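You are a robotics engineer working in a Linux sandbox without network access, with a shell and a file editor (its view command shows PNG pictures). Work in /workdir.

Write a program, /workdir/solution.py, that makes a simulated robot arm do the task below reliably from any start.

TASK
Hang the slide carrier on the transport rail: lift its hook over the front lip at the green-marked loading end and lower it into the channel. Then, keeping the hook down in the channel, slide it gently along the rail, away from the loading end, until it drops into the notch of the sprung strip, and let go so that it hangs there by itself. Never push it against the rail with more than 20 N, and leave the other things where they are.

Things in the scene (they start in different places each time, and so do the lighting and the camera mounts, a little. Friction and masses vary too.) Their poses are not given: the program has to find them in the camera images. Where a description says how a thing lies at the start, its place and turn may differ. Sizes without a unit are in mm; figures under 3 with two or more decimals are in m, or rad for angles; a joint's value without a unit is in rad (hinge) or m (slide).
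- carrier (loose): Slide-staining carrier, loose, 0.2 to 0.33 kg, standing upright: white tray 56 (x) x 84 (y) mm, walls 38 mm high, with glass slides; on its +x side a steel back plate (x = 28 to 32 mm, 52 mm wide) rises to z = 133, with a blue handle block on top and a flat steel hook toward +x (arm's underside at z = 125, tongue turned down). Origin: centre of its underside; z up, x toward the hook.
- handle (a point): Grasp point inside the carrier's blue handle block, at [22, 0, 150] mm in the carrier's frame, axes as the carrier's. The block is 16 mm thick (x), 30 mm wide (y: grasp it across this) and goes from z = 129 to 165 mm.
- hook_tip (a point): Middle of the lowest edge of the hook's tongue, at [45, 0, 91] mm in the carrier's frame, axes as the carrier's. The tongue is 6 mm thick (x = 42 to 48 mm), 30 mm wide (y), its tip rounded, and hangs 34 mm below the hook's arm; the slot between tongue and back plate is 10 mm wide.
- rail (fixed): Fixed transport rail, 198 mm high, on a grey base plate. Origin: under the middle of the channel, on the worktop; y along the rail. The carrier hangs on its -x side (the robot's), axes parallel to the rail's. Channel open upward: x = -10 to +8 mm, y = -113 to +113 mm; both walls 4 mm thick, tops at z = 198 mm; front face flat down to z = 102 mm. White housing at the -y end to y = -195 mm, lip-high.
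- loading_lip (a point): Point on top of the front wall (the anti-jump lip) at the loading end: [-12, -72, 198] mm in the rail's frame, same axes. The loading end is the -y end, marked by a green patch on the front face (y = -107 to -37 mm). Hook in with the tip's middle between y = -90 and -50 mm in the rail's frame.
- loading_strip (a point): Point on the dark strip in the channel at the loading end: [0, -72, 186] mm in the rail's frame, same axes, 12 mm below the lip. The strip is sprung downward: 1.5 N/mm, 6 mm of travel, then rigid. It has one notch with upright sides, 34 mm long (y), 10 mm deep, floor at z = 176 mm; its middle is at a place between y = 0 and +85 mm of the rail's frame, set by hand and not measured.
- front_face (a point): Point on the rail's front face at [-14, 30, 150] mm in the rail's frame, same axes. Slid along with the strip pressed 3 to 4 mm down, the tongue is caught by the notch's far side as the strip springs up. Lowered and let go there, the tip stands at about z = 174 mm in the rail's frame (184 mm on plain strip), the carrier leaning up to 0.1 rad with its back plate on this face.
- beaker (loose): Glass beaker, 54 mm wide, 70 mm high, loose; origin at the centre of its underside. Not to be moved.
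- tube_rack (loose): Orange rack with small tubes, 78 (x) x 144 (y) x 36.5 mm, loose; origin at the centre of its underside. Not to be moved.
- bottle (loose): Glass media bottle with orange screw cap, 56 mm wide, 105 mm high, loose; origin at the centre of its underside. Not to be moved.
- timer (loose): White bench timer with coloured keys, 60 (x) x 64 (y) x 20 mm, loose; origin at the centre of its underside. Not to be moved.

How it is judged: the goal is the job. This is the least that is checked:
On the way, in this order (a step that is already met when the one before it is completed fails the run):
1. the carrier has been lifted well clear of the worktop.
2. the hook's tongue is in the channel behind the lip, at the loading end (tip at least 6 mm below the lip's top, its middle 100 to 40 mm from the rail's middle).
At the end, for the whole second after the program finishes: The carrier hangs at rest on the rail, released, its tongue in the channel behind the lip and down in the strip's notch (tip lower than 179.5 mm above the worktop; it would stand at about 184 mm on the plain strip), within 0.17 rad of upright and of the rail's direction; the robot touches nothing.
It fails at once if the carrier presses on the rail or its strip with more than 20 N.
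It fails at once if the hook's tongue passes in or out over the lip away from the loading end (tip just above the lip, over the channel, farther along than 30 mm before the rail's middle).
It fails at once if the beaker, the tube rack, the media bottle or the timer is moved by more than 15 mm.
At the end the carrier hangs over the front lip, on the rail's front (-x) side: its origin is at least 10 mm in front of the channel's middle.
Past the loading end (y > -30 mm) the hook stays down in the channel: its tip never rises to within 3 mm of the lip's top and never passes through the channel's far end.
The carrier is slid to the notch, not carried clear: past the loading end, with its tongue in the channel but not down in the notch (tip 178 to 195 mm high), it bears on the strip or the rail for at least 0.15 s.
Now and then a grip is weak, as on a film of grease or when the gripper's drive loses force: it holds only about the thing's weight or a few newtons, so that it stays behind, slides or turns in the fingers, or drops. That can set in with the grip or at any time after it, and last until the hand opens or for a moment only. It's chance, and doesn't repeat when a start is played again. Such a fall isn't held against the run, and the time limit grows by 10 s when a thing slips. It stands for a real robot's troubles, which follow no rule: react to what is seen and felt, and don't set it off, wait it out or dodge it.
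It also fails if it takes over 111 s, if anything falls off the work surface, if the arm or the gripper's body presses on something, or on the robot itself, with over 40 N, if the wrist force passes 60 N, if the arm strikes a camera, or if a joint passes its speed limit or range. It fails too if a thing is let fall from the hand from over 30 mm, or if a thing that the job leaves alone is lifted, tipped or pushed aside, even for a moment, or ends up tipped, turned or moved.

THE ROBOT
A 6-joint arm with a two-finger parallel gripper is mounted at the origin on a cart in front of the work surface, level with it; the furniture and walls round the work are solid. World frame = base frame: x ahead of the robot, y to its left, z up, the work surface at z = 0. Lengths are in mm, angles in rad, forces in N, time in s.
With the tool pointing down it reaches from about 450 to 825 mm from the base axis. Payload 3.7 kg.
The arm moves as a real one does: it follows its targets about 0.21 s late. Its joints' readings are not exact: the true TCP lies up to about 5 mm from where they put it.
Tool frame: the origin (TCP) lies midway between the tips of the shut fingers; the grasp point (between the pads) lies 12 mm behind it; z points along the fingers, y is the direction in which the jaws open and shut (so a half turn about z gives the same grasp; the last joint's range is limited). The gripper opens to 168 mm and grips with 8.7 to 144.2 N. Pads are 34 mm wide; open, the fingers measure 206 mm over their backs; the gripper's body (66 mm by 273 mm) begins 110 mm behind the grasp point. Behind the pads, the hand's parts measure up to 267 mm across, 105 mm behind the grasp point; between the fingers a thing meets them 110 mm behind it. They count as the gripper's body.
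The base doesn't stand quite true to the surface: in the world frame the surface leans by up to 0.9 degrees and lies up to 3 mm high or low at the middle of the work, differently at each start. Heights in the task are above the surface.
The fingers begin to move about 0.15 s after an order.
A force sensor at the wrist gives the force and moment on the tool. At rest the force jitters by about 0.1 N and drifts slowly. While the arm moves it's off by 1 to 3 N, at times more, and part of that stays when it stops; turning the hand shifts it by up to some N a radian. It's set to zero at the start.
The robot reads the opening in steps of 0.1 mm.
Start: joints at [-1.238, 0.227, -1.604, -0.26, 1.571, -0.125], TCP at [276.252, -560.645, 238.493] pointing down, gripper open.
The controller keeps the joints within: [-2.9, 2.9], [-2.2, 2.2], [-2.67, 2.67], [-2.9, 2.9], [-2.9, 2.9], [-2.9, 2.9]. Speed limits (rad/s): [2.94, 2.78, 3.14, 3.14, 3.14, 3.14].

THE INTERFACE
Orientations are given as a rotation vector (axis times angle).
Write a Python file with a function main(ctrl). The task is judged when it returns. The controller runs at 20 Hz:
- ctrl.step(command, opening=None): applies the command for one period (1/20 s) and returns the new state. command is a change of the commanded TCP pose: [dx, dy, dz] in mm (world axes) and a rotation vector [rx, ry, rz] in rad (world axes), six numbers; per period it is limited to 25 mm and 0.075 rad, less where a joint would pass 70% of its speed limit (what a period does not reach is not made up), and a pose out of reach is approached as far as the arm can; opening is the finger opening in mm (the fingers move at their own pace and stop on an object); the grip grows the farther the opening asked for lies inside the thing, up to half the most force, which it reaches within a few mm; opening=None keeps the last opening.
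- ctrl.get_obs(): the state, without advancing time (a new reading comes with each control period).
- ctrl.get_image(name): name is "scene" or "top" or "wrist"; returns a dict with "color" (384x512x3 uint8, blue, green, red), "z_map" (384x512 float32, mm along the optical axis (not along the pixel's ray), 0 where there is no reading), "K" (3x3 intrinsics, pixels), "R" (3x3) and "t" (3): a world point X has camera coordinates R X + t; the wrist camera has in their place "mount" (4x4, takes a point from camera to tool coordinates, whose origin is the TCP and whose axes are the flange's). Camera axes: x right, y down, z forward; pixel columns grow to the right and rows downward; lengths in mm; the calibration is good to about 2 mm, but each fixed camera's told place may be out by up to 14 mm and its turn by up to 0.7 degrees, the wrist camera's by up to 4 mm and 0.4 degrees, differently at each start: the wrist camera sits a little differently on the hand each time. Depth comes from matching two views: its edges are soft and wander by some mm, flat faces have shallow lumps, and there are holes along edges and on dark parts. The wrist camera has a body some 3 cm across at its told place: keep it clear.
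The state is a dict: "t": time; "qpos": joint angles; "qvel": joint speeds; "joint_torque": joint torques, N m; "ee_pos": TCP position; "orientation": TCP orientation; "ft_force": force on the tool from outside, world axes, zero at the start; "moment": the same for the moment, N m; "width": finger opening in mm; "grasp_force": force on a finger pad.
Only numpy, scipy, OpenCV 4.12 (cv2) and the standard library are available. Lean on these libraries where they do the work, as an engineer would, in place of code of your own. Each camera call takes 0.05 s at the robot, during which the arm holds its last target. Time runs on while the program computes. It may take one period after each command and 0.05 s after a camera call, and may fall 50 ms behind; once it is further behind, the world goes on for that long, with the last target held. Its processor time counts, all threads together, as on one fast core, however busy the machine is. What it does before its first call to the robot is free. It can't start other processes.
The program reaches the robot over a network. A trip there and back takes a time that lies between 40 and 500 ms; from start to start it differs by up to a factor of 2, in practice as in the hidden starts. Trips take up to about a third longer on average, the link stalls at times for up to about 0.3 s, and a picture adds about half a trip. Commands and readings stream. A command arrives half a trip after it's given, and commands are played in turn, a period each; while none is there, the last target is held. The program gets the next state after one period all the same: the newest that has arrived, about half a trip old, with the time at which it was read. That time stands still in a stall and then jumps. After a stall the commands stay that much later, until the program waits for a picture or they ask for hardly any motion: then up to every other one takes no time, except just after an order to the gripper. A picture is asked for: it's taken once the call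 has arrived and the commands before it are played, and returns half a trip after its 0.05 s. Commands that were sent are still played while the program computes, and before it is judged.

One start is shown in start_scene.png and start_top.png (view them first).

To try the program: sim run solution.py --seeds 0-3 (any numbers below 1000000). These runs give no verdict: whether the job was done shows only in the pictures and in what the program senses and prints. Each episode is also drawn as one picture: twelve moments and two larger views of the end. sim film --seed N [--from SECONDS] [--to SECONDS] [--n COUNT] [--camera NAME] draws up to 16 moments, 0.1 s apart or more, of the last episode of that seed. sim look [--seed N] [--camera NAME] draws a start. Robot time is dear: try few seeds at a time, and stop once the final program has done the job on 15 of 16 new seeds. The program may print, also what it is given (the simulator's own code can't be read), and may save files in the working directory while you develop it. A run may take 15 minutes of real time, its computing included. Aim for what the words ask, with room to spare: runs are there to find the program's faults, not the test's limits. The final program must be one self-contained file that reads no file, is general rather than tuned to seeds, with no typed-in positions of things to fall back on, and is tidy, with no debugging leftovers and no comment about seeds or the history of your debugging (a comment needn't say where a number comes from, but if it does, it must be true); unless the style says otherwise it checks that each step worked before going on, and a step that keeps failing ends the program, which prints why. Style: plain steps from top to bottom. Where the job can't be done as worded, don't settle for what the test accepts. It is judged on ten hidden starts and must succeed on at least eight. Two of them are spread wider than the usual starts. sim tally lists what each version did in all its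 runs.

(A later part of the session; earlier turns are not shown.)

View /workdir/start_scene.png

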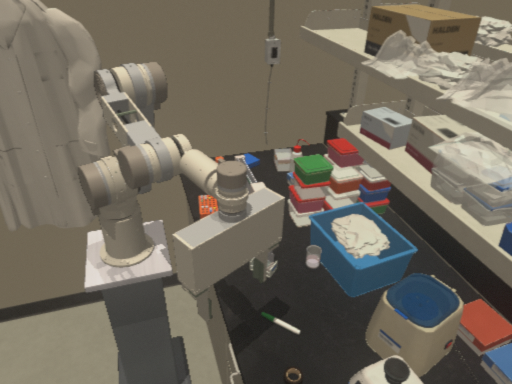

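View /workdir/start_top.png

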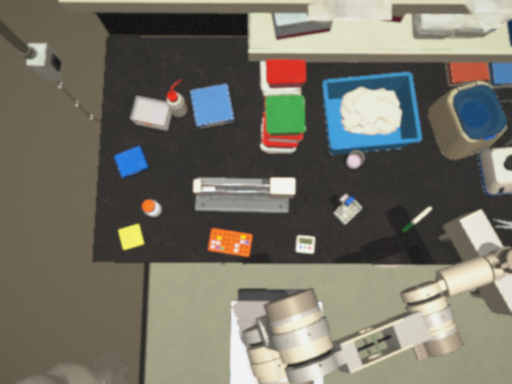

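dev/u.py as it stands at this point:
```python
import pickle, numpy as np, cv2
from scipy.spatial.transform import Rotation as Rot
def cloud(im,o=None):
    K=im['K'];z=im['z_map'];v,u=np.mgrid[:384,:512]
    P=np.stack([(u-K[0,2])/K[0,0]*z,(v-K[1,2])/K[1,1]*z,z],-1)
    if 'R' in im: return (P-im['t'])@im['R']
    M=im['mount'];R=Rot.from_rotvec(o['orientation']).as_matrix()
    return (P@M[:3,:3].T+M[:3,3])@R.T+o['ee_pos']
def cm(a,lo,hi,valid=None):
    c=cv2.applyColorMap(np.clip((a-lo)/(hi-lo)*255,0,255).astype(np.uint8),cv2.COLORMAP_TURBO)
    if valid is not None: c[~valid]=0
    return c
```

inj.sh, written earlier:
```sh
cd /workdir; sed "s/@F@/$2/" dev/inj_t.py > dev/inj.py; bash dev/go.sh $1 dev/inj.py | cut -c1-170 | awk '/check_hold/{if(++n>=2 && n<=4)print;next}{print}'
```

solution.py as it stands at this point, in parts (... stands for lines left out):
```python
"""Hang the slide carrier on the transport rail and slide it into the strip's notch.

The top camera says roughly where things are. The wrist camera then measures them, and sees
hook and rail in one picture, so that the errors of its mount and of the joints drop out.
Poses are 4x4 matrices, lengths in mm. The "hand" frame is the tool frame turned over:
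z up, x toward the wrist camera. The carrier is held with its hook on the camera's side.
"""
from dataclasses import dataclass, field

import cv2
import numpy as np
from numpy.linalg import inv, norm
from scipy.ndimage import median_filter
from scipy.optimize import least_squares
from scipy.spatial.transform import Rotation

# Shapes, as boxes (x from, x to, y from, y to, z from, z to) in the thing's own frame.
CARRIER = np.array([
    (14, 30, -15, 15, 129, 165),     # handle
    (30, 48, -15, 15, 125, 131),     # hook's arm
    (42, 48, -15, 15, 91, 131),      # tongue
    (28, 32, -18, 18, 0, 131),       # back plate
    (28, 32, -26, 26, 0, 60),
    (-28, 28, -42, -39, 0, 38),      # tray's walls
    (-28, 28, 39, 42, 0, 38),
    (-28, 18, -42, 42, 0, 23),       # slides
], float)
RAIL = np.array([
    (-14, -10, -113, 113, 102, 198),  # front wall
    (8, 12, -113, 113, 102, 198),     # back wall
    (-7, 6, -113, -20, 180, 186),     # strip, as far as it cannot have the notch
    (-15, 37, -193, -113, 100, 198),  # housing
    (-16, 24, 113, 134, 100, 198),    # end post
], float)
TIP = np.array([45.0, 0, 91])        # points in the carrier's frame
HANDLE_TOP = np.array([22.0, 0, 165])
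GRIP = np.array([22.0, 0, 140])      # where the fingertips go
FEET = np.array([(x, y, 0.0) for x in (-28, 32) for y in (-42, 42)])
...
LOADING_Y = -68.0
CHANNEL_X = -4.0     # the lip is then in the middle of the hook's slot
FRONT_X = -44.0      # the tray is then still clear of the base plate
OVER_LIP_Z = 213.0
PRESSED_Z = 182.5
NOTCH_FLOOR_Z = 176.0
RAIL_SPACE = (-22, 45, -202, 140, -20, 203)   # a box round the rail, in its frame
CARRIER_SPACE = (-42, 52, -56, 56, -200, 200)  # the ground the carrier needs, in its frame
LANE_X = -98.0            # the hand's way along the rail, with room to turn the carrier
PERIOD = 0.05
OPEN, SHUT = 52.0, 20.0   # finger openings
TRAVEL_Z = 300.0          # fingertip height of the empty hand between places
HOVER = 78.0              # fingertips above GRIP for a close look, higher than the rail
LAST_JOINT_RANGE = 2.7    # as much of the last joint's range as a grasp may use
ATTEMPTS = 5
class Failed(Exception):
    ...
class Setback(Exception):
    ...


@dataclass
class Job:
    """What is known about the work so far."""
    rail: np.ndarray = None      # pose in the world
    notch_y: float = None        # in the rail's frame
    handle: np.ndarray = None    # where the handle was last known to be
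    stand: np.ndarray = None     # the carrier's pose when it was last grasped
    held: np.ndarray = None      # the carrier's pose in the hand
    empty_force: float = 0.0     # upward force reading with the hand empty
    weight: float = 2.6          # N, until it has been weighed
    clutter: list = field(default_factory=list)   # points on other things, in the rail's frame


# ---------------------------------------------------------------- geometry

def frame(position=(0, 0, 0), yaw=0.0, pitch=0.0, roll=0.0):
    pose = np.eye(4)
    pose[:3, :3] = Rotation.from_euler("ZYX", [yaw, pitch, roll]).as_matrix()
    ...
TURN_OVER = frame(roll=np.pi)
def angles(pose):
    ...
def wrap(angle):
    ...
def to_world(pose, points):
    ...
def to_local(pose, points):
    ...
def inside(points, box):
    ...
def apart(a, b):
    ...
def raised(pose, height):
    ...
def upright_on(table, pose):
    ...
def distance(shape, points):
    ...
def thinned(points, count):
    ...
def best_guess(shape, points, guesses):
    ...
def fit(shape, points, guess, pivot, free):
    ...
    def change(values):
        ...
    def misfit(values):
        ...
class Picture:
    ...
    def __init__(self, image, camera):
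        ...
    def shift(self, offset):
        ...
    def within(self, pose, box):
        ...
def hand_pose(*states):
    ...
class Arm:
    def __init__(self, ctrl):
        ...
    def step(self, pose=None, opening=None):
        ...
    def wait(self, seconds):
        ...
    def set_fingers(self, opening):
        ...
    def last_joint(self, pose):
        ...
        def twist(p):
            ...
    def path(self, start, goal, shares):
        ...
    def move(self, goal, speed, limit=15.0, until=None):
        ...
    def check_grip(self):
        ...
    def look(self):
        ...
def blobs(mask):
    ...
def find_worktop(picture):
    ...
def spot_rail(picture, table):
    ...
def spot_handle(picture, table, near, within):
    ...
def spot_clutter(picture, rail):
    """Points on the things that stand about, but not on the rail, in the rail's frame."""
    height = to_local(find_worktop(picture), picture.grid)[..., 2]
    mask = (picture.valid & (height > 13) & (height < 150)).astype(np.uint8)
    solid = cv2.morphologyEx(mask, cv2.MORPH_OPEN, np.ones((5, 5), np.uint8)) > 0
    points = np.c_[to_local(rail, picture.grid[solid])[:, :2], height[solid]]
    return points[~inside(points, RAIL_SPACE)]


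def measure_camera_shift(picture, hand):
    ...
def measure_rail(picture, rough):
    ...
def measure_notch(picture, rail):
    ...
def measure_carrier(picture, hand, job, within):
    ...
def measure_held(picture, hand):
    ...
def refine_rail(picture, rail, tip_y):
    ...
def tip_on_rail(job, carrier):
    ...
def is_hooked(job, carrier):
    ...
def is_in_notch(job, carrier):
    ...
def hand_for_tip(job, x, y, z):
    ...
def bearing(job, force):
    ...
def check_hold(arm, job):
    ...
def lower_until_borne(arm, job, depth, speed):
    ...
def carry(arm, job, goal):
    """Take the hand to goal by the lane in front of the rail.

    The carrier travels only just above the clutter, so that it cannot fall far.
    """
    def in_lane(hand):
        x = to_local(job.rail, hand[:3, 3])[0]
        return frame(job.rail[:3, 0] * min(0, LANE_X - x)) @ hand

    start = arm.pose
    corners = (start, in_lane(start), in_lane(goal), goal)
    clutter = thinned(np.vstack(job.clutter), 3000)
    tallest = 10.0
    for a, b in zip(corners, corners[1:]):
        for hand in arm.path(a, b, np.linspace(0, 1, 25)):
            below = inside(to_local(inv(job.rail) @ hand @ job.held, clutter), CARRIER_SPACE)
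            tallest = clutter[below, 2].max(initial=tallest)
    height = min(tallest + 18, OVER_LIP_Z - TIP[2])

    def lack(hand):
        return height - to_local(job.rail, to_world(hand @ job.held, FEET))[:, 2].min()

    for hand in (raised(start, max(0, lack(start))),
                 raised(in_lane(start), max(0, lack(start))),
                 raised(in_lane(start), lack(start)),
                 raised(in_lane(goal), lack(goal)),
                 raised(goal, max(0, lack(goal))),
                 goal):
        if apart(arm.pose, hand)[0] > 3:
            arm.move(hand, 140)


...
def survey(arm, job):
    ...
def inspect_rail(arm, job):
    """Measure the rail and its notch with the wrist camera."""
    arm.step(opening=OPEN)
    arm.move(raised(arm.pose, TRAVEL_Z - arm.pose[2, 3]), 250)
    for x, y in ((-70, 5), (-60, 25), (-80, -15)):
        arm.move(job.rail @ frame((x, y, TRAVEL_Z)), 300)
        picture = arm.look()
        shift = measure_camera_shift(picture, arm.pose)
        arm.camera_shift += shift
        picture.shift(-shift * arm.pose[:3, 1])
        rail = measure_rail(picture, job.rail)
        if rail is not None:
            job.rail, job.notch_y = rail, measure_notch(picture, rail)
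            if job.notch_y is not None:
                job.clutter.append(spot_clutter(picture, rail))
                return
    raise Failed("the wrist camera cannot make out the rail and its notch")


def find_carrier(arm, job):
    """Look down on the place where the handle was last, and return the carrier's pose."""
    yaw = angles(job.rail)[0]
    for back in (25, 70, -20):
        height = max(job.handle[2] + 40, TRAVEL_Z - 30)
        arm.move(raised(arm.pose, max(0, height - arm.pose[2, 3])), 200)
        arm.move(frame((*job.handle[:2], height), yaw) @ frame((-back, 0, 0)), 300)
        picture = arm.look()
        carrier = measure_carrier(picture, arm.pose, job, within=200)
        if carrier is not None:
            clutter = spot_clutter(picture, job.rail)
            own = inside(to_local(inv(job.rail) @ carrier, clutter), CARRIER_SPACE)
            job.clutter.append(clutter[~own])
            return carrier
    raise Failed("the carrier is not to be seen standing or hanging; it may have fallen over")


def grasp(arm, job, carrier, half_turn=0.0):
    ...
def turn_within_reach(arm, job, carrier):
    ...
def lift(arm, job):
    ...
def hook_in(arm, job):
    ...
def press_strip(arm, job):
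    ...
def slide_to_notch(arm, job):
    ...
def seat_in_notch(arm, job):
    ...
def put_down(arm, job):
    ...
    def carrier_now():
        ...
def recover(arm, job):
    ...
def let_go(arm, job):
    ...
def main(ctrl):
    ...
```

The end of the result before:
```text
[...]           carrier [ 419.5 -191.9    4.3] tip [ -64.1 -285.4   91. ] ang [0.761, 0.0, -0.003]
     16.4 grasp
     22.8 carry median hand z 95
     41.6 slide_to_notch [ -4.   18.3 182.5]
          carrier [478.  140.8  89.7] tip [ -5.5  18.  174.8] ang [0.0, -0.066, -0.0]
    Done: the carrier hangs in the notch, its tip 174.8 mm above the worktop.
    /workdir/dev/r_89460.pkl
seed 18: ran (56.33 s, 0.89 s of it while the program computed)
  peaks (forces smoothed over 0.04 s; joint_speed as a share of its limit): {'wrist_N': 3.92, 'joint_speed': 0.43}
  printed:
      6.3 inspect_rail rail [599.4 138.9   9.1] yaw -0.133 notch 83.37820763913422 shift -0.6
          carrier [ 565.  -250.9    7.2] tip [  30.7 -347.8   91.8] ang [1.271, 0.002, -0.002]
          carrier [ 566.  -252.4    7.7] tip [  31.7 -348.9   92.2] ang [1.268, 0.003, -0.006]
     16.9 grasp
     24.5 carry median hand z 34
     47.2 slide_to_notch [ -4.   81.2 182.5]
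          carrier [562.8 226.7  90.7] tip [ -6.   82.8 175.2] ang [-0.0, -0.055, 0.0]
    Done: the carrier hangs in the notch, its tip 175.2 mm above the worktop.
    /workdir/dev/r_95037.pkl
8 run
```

```bash
cd /workdir; cat > dev/a8.py <<'E'
import sys,pickle,glob,time;sys.path.insert(0,'.');sys.path.insert(0,'dev')
from solution import *
from u import cm
out=[]
for f in '63702 58566 94815 90482 84405 60140 89460 95037'.split():
    d=pickle.load(open(f'dev/r_{f}.pkl','rb'));W=[x for x in d['ims'] if x[0]=='wrist'];e=d['ev'][0];rail=e[3]['rail']
    pic=lambda k:(Picture(W[k][1],hand_pose(W[k][2])@frame((0,-e[4],0))@TURN_OVER@W[k][1]['mount']),hand_pose(W[k][2]))
    job=Job(rail=rail,handle=e[3]['handle']);p,H=pic(1);c=measure_carrier(p,H,job,200)
    P=np.vstack([spot_clutter(pic(0)[0],rail),spot_clutter(p,rail)]);P=P[np.argsort(P[:,2])]
    img=np.zeros((400,900,3),np.uint8);uv=lambda q:np.c_[200-q[:,1],130-q[:,0]].astype(np.int32)
    x=uv(P);k=(x[:,0]>=0)&(x[:,0]<900)&(x[:,1]>=0)&(x[:,1]<400);img[x[k,1],x[k,0]]=cm(P[k,2:3],0,130)[:,0]
    b=CARRIER_SPACE;cv2.polylines(img,[uv(to_world(inv(rail)@c,[(b[0],b[2],0),(b[1],b[2],0),(b[1],b[3],0),(b[0],b[3],0)]))],True,(255,255,255))
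    cv2.rectangle(img,(200-134,130-37),(200+195,130+15),(90,90,90))
    t0=[v[1] for v in d['ev'] if v[0]=='grasp'][-1];E=to_local(rail,np.array([o['ee_pos'] for o,_,_ in d['log'] if t0<o['t']<t0+10]));cv2.polylines(img,[uv(E)],False,(0,255,255))
    print(f,(E[40:170:10,2]-140).round());out.append(img)
cv2.imwrite('m.png',np.hstack([np.vstack(out[::2]),np.vstack(out[1::2])]))
E
python3 dev/a8.py
```

View /workdir/m.png

```text
63702 [ 27.  39.  41.  39.  40.  40.  40.  40.  40.  39.  64. 116. 122.]
58566 [ 34.  96. 118. 121. 119. 120. 120. 120. 120. 119. 118. 121. 122.]
94815 [ 32.  97. 122. 124. 122. 122. 122. 122. 122. 121. 122. 121. 122.]
90482 [ 22.  68. 120. 123. 124. 123. 123. 121. 122. 122. 120. 118.]
84405 [ 28.  67.  69.  70.  70.  69.  72. 110. 122. 122. 120. 119. 117.]
60140 [ 22.  76. 118. 120. 119. 120. 120. 120. 120. 120. 119. 119. 121.]
89460 [ 22.  76.  99. 100.  99. 100.  99.  99. 114. 122. 122. 120. 118.]
95037 [ 23.  38.  38.  39.  37.  37.  37.  37.  36.  40.  88. 122. 122.]
```

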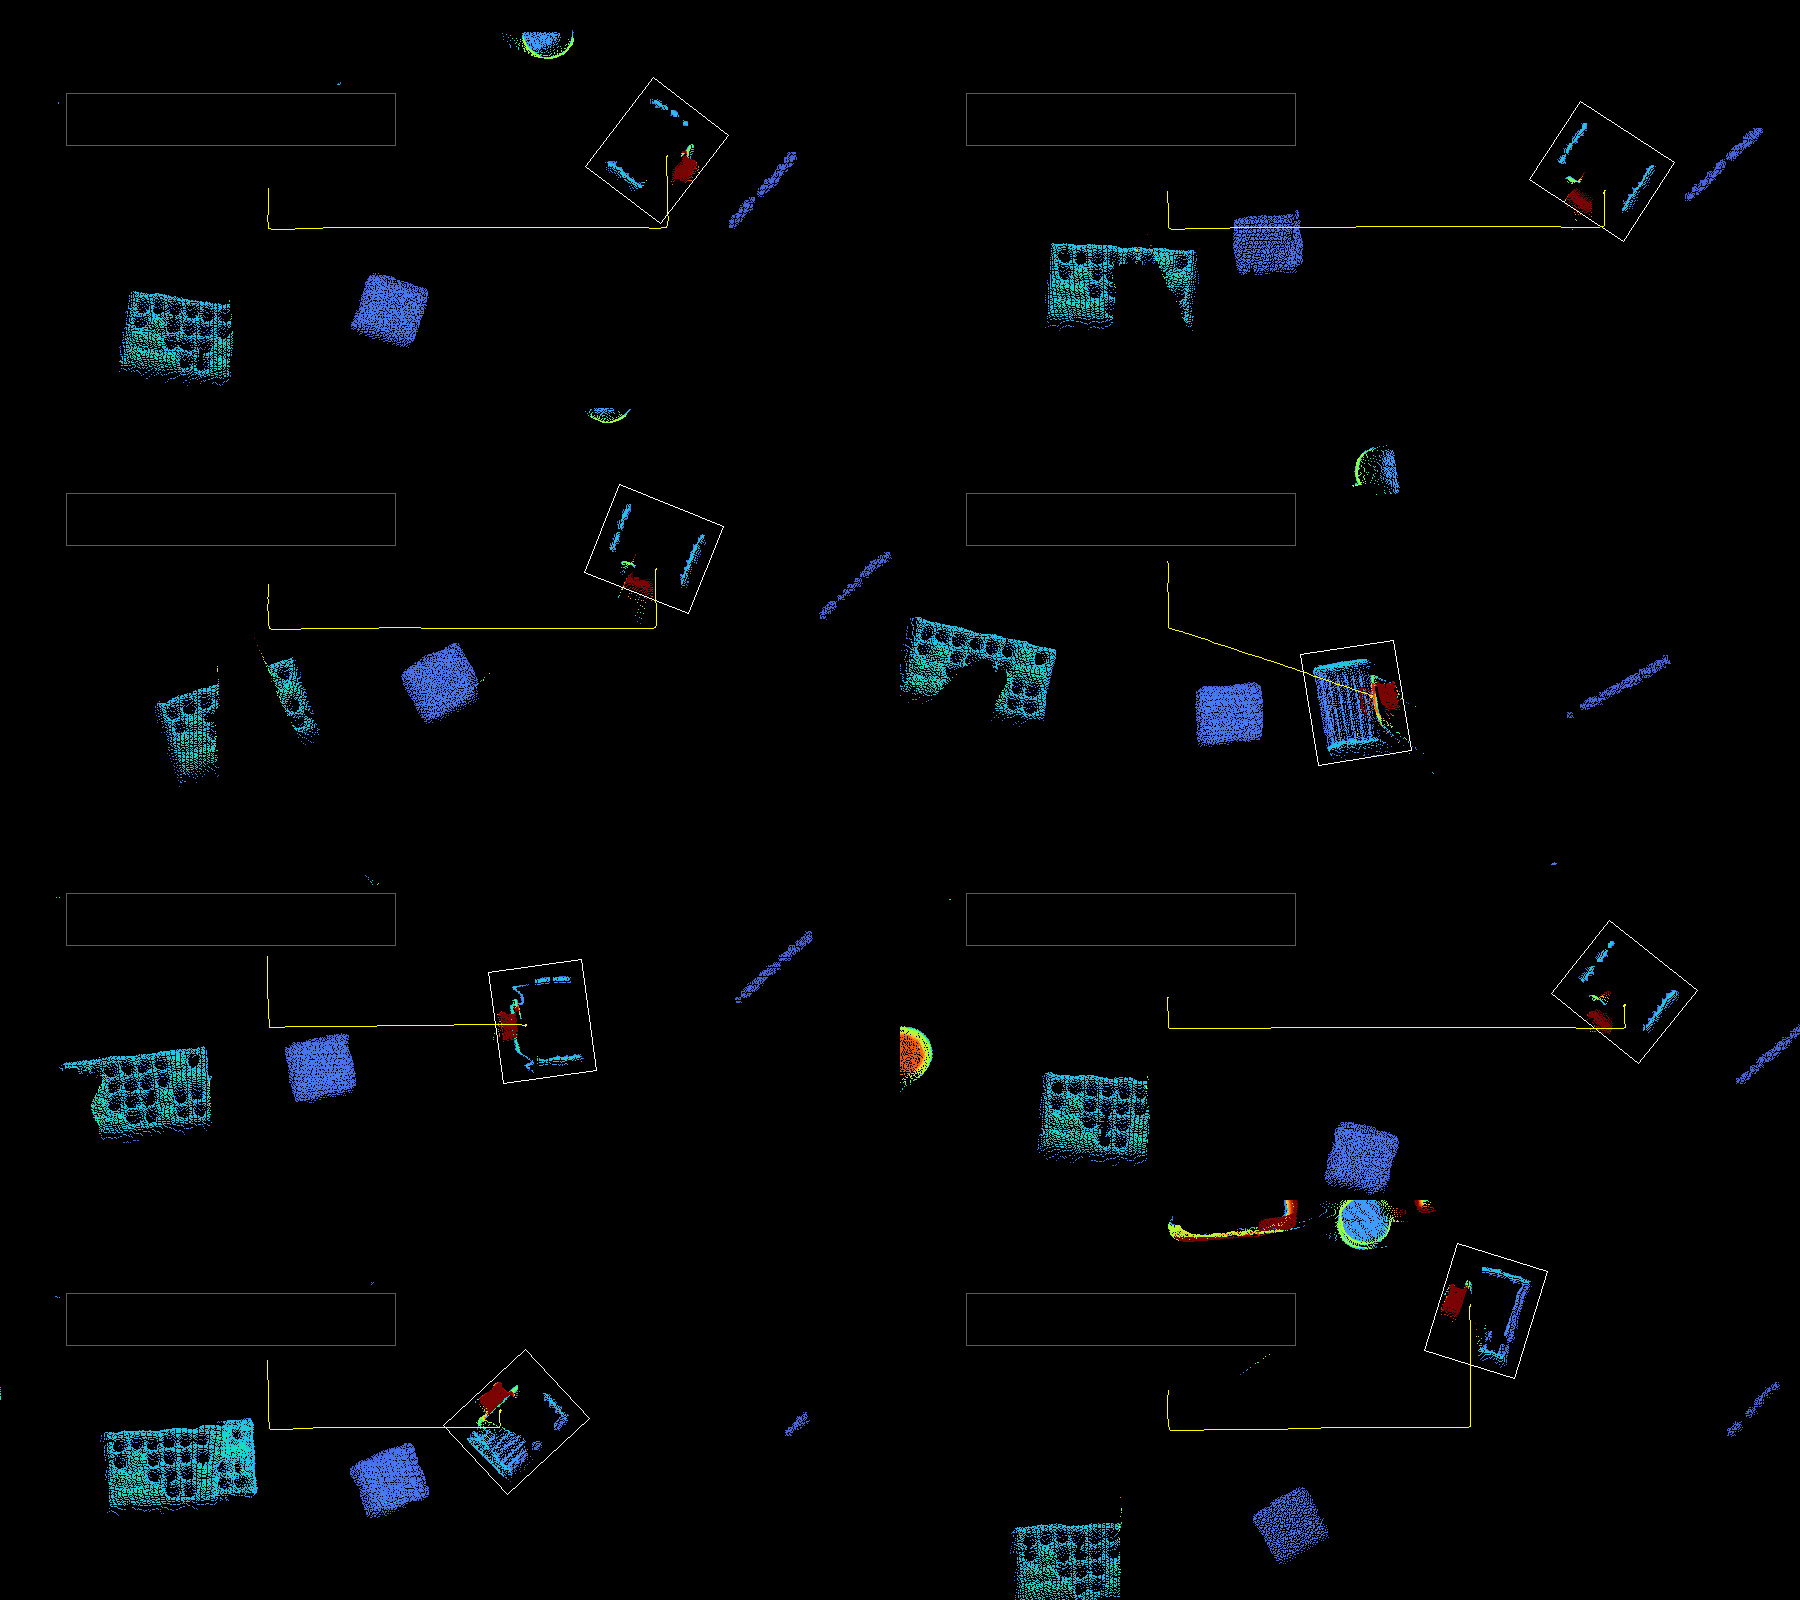

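```bash
cd /workdir; python3 - <<'E'
import re
s=open('solution.py').read()
def rep(a,b):
    global s
    assert s.count(a)==1,(a,s.count(a)); s=s.replace(a,b)
rep("from scipy.spatial.transform","from scipy.spatial import cKDTree\nfrom scipy.spatial.transform")
rep("import dataclass, field","import dataclass")
rep("    clutter: list = field(default_factory=list)   # points on other things, in the rail's frame\n","")
rep("    handle: np.ndarray = None ","    clutter: np.ndarray = None   # points on other things, in the rail's frame\n    handle: np.ndarray = None ")
rep("""    return points[~inside(points, RAIL_SPACE)]
""","""    points = points[~inside(points, RAIL_SPACE)]
    stray = cKDTree(points).query(points, k=10)[0][:, -1] > 4
    return points[~stray]
""")
rep("clutter = thinned(np.vstack(job.clutter), 3000)","clutter = thinned(job.clutter, 3000)")
rep("job.clutter.append(spot_clutter(picture, rail))","job.clutter = spot_clutter(picture, rail)")
rep("clutter = spot_clutter(picture, job.rail)","clutter = np.vstack([job.clutter, spot_clutter(picture, job.rail)])")
rep("job.clutter.append(clutter[~own])","job.clutter = clutter[~own]")
rep("""    arm.step(opening=OPEN)
    arm.move(raised(arm.pose, TRAVEL_Z""","""    arm.move(raised(arm.pose, TRAVEL_Z""")
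rep("""    yaw = angles(job.rail)[0]
""","""    arm.step(opening=OPEN)
    yaw = angles(job.rail)[0]
""")
open('solution.py','w').write(s)
E
python3 dev/a8.py >/dev/null; bash dev/inj.sh 18 "('hook_in',2.5,30.3,0.6,False)"; bash dev/inj.sh 19 "('check_hold',6.5,29.9,0.3,False)";  bash dev/inj.sh 20 "('check_hold',7.5,30.3,0.5,False)"
```

View /workdir/m.png

```text
seed 18: ran (37.76 s, 0.52 s of it while the program computed)
  peaks (forces smoothed over 0.04 s; joint_speed as a share of its limit): {'wrist_N': 3.17, 'joint_speed': 0.43}
  printed:
      6.3 inspect_rail rail [599.2 138.5   9.1] yaw -0.132 notch 83.30148837866344 shift -0.2
          carrier [ 565.2 -251.1    7.1] tip [  30.3 -347.4   91.6] ang [1.28, 0.002, -0.002]
          carrier [ 566.3 -252.6    7.6] tip [  32.  -348.7   92.1] ang [1.264, 0.003, -0.006]
     16.7 grasp
    INJECT ('hook_in', 2.5, 30.3, 0.6, False) 21.1167
     21.7 carry median hand z 17
    At 22 s the grip lost its force; taking a fresh grip.
     23.1 put_down
    While it was being put down, the carrier left the fingers.
     25.2 let_go
          carrier None
          carrier None
          carrier None
          carrier None
    Stopped: the carrier is not to be seen standing or hanging; it may have fallen over.
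    /workdir/dev/r_95037.pkl
seed 18 drawn, picture: /workdir/pics/film_30_18.png
1 run
seed 19: ran (76.1 s, 1.09 s of it while the program computed)
  peaks (forces smoothed over 0.04 s; joint_speed as a share of its limit): {'wrist_N': 8.37, 'joint_speed': 0.45}
  printed:
      6.0 inspect_rail rail [584.4 151.5   4.1] yaw 0.048 notch 9.220738734922293 shift 2.6
          carrier [ 484.3 -363.6   -1.3] tip [-167.4 -524.5   93. ] ang [-2.797, -0.001, 0.004]
          carrier [ 482.9 -364.4   -0.5] tip [-168.3 -524.9   94.1] ang [-2.797, -0.007, 0.004]
     17.6 grasp
     24.7 carry median hand z 50
    INJECT ('check_hold', 6.5, 29.9, 0.3, False) 25.7167
     25.9 check_hold tip [-46.4 -68.  212.2] heldtip [ 22.5   0.  -48.6] pitch 0.002 F [-0.2  0.  -2.7] bear -0.0 rail [586.4 151.6   4.8]
    At 26 s the grip lost its force; taking a fresh grip.
     33.4 carry median hand z 50
     37.0 put_down
     39.0 let_go
          carrier [ 483.4 -365.1    0.2] tip [-169.7 -525.9   94.1] ang [-2.789, -0.007, 0.005]
     43.2 grasp
     45.0 check_hold tip [-169.6 -525.8  111.7] heldtip [ 23.1   0.  -49.4] pitch -0.004 F [ 0.2 -0.2 -2.5] bear 0.3 rail [586.4 151.6   4.8]
     50.4 carry median hand z 51
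     67.5 slide_to_notch [ -4.    9.2 182.5]
     71.2 seat_in_notch
     73.2 let_go
          carrier [538.2 157.5  85.1] tip [ -5.4   9.1 174.8] ang [-0.0, -0.059, -0.0]
    Done: the carrier hangs in the notch, its tip 174.8 mm above the worktop.
    /workdir/dev/r_86844.pkl
seed 19 drawn, picture: /workdir/pics/film_31_19.png
1 run
seed 20: ran (42.26 s, 0.55 s of it while the program computed)
  peaks (forces smoothed over 0.04 s; joint_speed as a share of its limit): {'wrist_N': 3.67, 'joint_speed': 0.45}
  printed:
      6.1 inspect_rail rail [558.1 178.3   5.3] yaw 0.048 notch 35.54024138731613 shift 0.2
          carrier [ 522.9 -405.    10.8] tip [ -62.9 -625.6   94.6] ang [-1.564, -0.004, 0.001]
          carrier [ 525.  -404.8   11.5] tip [ -60.5 -625.7   95.2] ang [-1.541, -0.002, 0.009]
     17.4 grasp
     25.9 carry median hand z 62
    INJECT ('check_hold', 7.5, 30.3, 0.5, False) 26.025
     27.2 check_hold tip [-44.1 -68.2 213.1] heldtip [ 23.8   0.  -48.8] pitch -0.001 F [-0.6 -0.6 -0. ] bear 2.7 rail [558.1 178.3   5.3]
    At 27 s the grip lost its force; taking a fresh grip.
     28.4 put_down
    While it was being put down, the carrier left the fingers.
     30.5 let_go
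          carrier None
          carrier None
          carrier None
          carrier None
    Stopped: the carrier is not to be seen standing or hanging; it may have fallen over.
    /workdir/dev/r_42134.pkl
seed 20 drawn, picture: /workdir/pics/film_32_20.png
1 run
```

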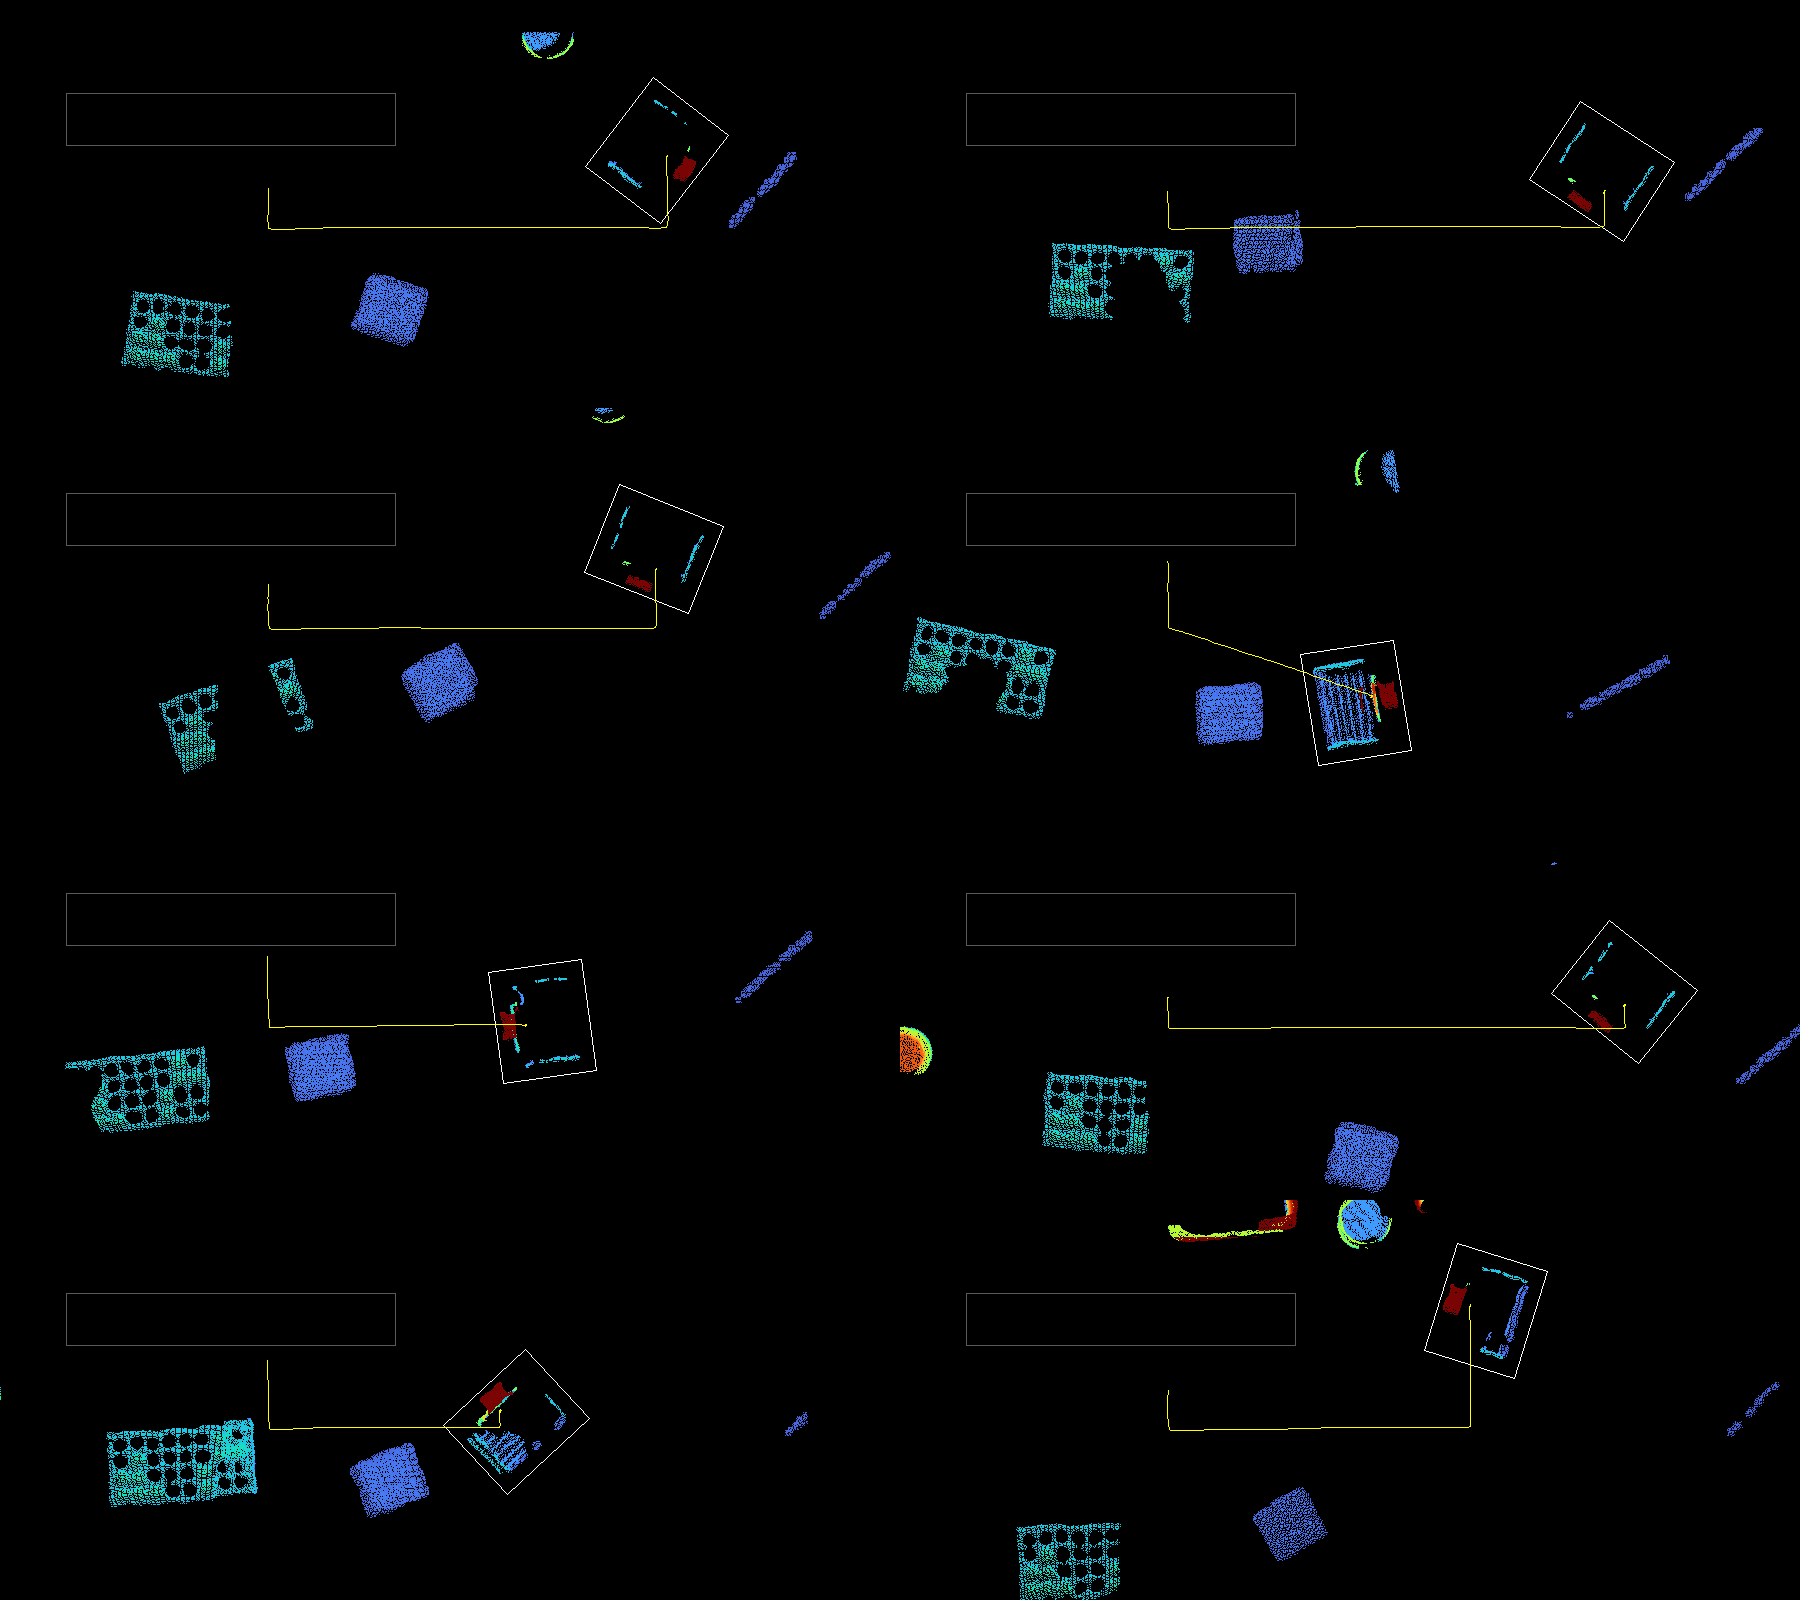

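```bash
cd /workdir; sim film --seed 18 --from 21.4 --to 22.6 --n 12 --camera wrist; python3 - <<'E'
import pickle,numpy as np,cv2
r=[]
for f in ('95037','42134'):
    d=pickle.load(open(f'dev/r_{f}.pkl','rb'));r.append(np.hstack([x[1]['color'] for x in d['ims'][-5:-1]]))
cv2.imwrite('m.png',np.vstack(r))
E
```

View /workdir/m.png

View /workdir/pics/part_3_18.png

```text
picture: /workdir/pics/part_3_18.png
```

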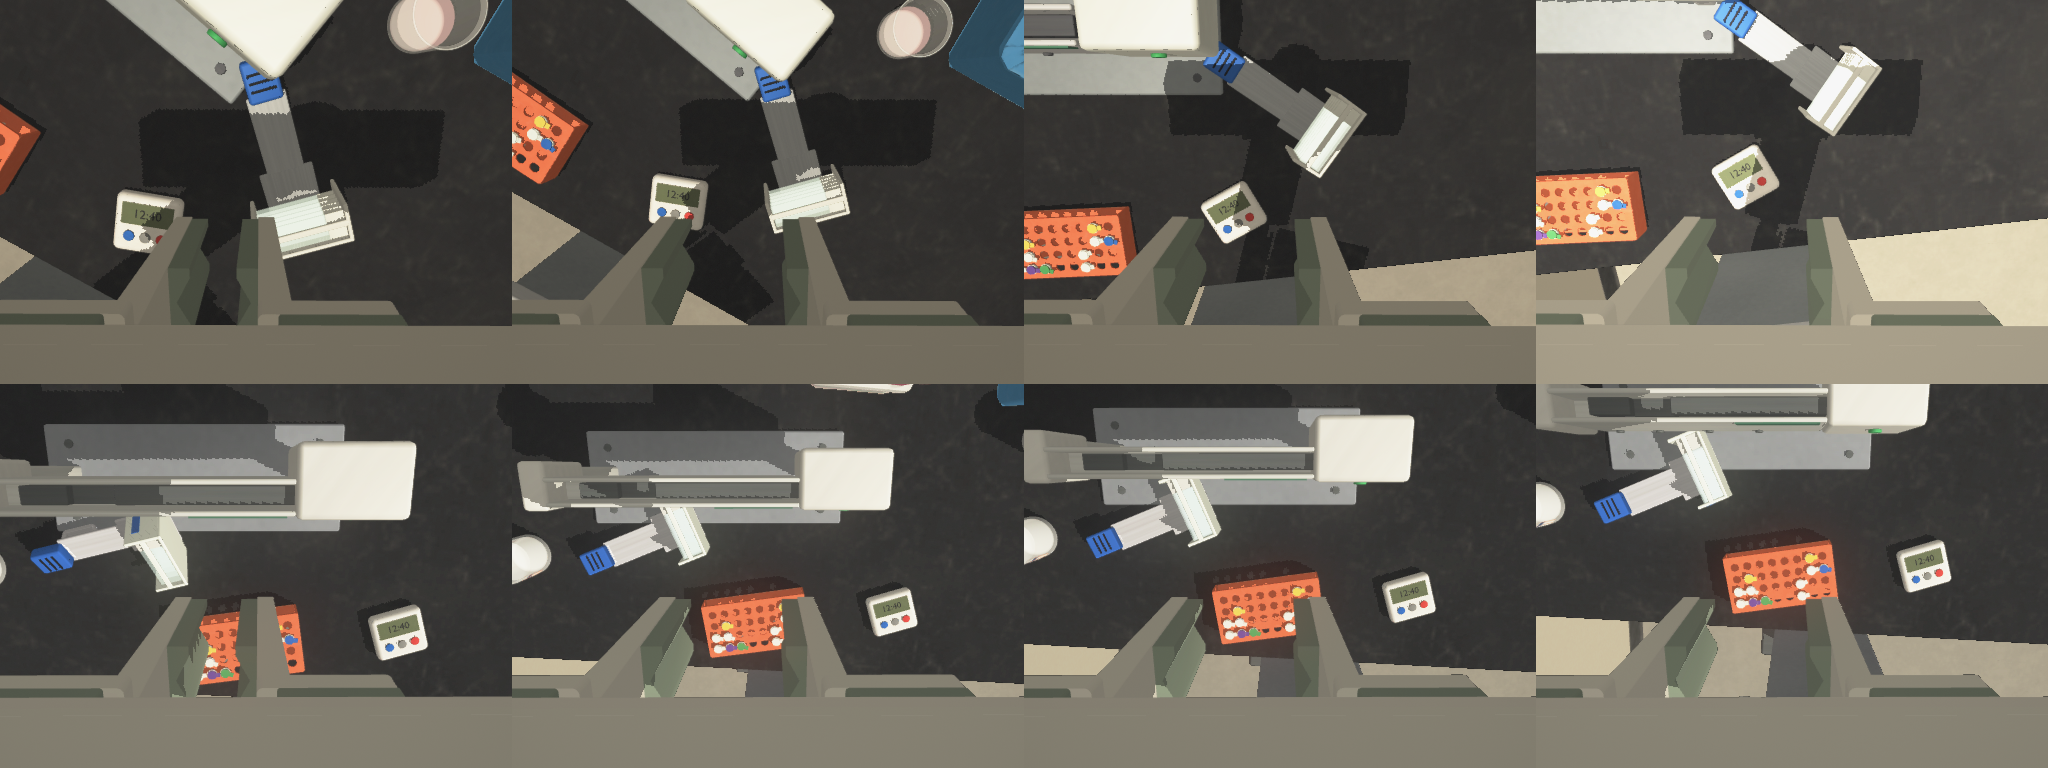

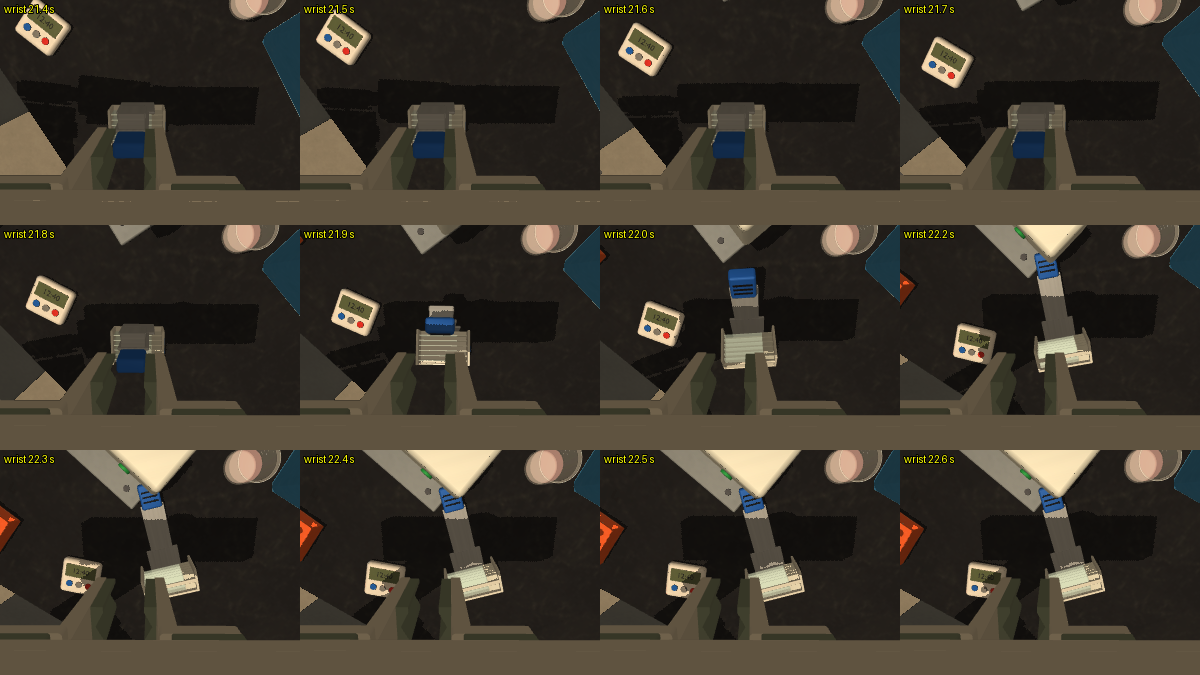

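```bash
cd /workdir; bash dev/inj.sh 21 "('lift',0.05,30.1,60,True)"; bash dev/inj.sh 5 "('slide_to_notch',6.2,30.1,60,True)"; bash dev/inj.sh 25 "('press_strip',0.05,30.0,60,True)"
```

```text
seed 21: ran (50.68 s, 1.64 s of it while the program computed)
  peaks (forces smoothed over 0.04 s; joint_speed as a share of its limit): {'wrist_N': 2.77, 'joint_speed': 0.36}
  printed:
      6.7 inspect_rail rail [614.8 242.2   4. ] yaw -0.128 notch 53.87160119529593 shift 0.1
          carrier [ 554.6 -312.3    8.6] tip [  40.7 -524.    91.2] ang [0.838, -0.0, -0.004]
          carrier [ 555.6 -310.6    8.6] tip [  39.8 -521.2   91.4] ang [0.874, -0.004, -0.007]
     17.8 grasp
    INJECT ('lift', 0.05, 30.1, 60, True) 17.8
    At 20 s the carrier slipped 17 mm and 0.01 rad in the fingers; taking a fresh grip.
     21.4 put_down
     23.6 let_go
          carrier [ 555.9 -310.     9.5] tip [  39.4 -520.2   92.3] ang [0.887, -0.004, -0.008]
     27.7 grasp
    At 28 s the fingers shut to 52 mm, not on the handle; taking a fresh grip.
     29.6 let_go
          carrier [ 556.2 -310.6    9.5] tip [  39.5 -520.5   92.3] ang [0.895, -0.004, -0.009]
     33.7 grasp
    At 34 s the fingers shut to 52 mm, not on the handle; taking a fresh grip.
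     35.6 let_go
          carrier [ 556.1 -310.4    9.5] tip [  39.4 -520.5   92.3] ang [0.892, -0.005, -0.009]
     39.7 grasp
    At 40 s the fingers shut to 52 mm, not on the handle; taking a fresh grip.
     41.6 let_go
          carrier [ 556.  -310.6    9.5] tip [  40.2 -521.2   92.3] ang [0.871, -0.004, -0.008]
     45.6 grasp
    At 46 s the fingers shut to 52 mm, not on the handle; taking a fresh grip.
     47.5 let_go
          carrier [ 556.6 -310.9    9.5] tip [  40.9 -521.5   92.3] ang [0.869, -0.005, -0.009]
    Stopped: the carrier is not in the notch after 5 grasps.
    /workdir/dev/r_56106.pkl
seed 21 drawn, picture: /workdir/pics/film_33_21.png
1 run
seed 5: ran (49.89 s, 0.89 s of it while the program computed)
  peaks (forces smoothed over 0.04 s; joint_speed as a share of its limit): {'wrist_N': 4.09, 'joint_speed': 0.32}
  printed:
      6.3 inspect_rail rail [515.2 131.1   2. ] yaw 0.117 notch 0.20274850328627814 shift -0.9
          carrier [ 406.1 -255.4   -3.3] tip [-121.8 -338.9   91.8] ang [0.792, 0.002, -0.003]
          carrier [ 405.1 -252.6   -3.1] tip [-123.  -335.5   92. ] ang [0.804, 0.002, -0.003]
     16.9 grasp
     23.2 carry median hand z 35
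     24.7 check_hold tip [-44.9 -68.  212.7] heldtip [ 23.3   0.  -48.6] pitch -0.011 F [-0.4 -0.6 -2.5] bear -0.1 rail [516.6 131.3   2.4]
     28.0 check_hold tip [ -3.9 -68.  207.6] heldtip [ 23.4   0.  -48.5] pitch -0.014 F [-0.3 -0.6 -2.4] bear -0.0 rail [516.6 131.3   1.9]
     32.0 check_hold tip [ -4.1 -68.  182.4] heldtip [ 23.3   0.  -48.5] pitch -0.012 F [-0.5 -1.4  3.4] bear 5.7 rail [516.7 131.3   2.1]
    INJECT ('slide_to_notch', 6.2, 30.1, 60, True) 39.8583
     41.2 slide_to_notch [ -4.   -0.5 182.5]
     42.6 seat_in_notch
    At 43 s the carrier slipped 8 mm and 0.07 rad in the fingers; taking a fresh grip.
     44.3 put_down
     46.6 let_go
          carrier [472.1 123.5  83.2] tip [ -5.5  -1.3 175.2] ang [-0.0, -0.069, 0.0]
    Done: the carrier hangs in the notch, its tip 175.2 mm above the worktop.
    /workdir/dev/r_76061.pkl
seed 5 drawn, picture: /workdir/pics/film_34_5.png
1 run
seed 25: ran (44.38 s, 0.98 s of it while the program computed)
  peaks (forces smoothed over 0.04 s; joint_speed as a share of its limit): {'wrist_N': 3.9, 'joint_speed': 0.46}
  printed:
      5.5 inspect_rail rail [561.2  43.3   3.4] yaw -0.013 notch 0.874586921368322 shift 3.0
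          carrier [ 494.2 -212.7    4.8] tip [ -56.9 -212.2   92.6] ang [1.419, 0.001, -0.0]
          carrier [ 493.3 -214.3    5.1] tip [ -56.2 -213.7   92.7] ang [1.394, 0.006, 0.005]
     15.5 grasp
     21.3 carry median hand z 59
     22.4 check_hold tip [-44.8 -68.  212.5] heldtip [ 22.6   0.  -48.6] pitch -0.004 F [-0.1 -0.  -2.7] bear -0.0 rail [562.1  43.2   4.1]
     25.4 check_hold tip [ -4.1 -68.  207.4] heldtip [ 22.3   0.  -48.8] pitch 0.006 F [-0.1  0.1 -2.6] bear 0.1 rail [561.9  43.2   3.6]
    INJECT ('press_strip', 0.05, 30.0, 60, True) 26.7917
     29.2 check_hold tip [ -3.2 -68.  183.3] heldtip [ 23.    0.  -47.7] pitch -0.019 F [-0.4 -0.1  2. ] bear 4.6 rail [561.9  43.2   3.9]
     37.0 slide_to_notch [ -4.   -1.3 182.5]
     38.2 seat_in_notch
    At 38 s the carrier slipped 9 mm and 0.06 rad in the fingers; taking a fresh grip.
     39.5 put_down
     41.6 let_go
          carrier [516.4  43.2  85. ] tip [ -5.8  -0.4 174.5] ang [0.0, -0.057, -0.0]
    Done: the carrier hangs in the notch, its tip 174.5 mm above the worktop.
    /workdir/dev/r_34211.pkl
seed 25 drawn, picture: /workdir/pics/film_35_25.png
1 run
```

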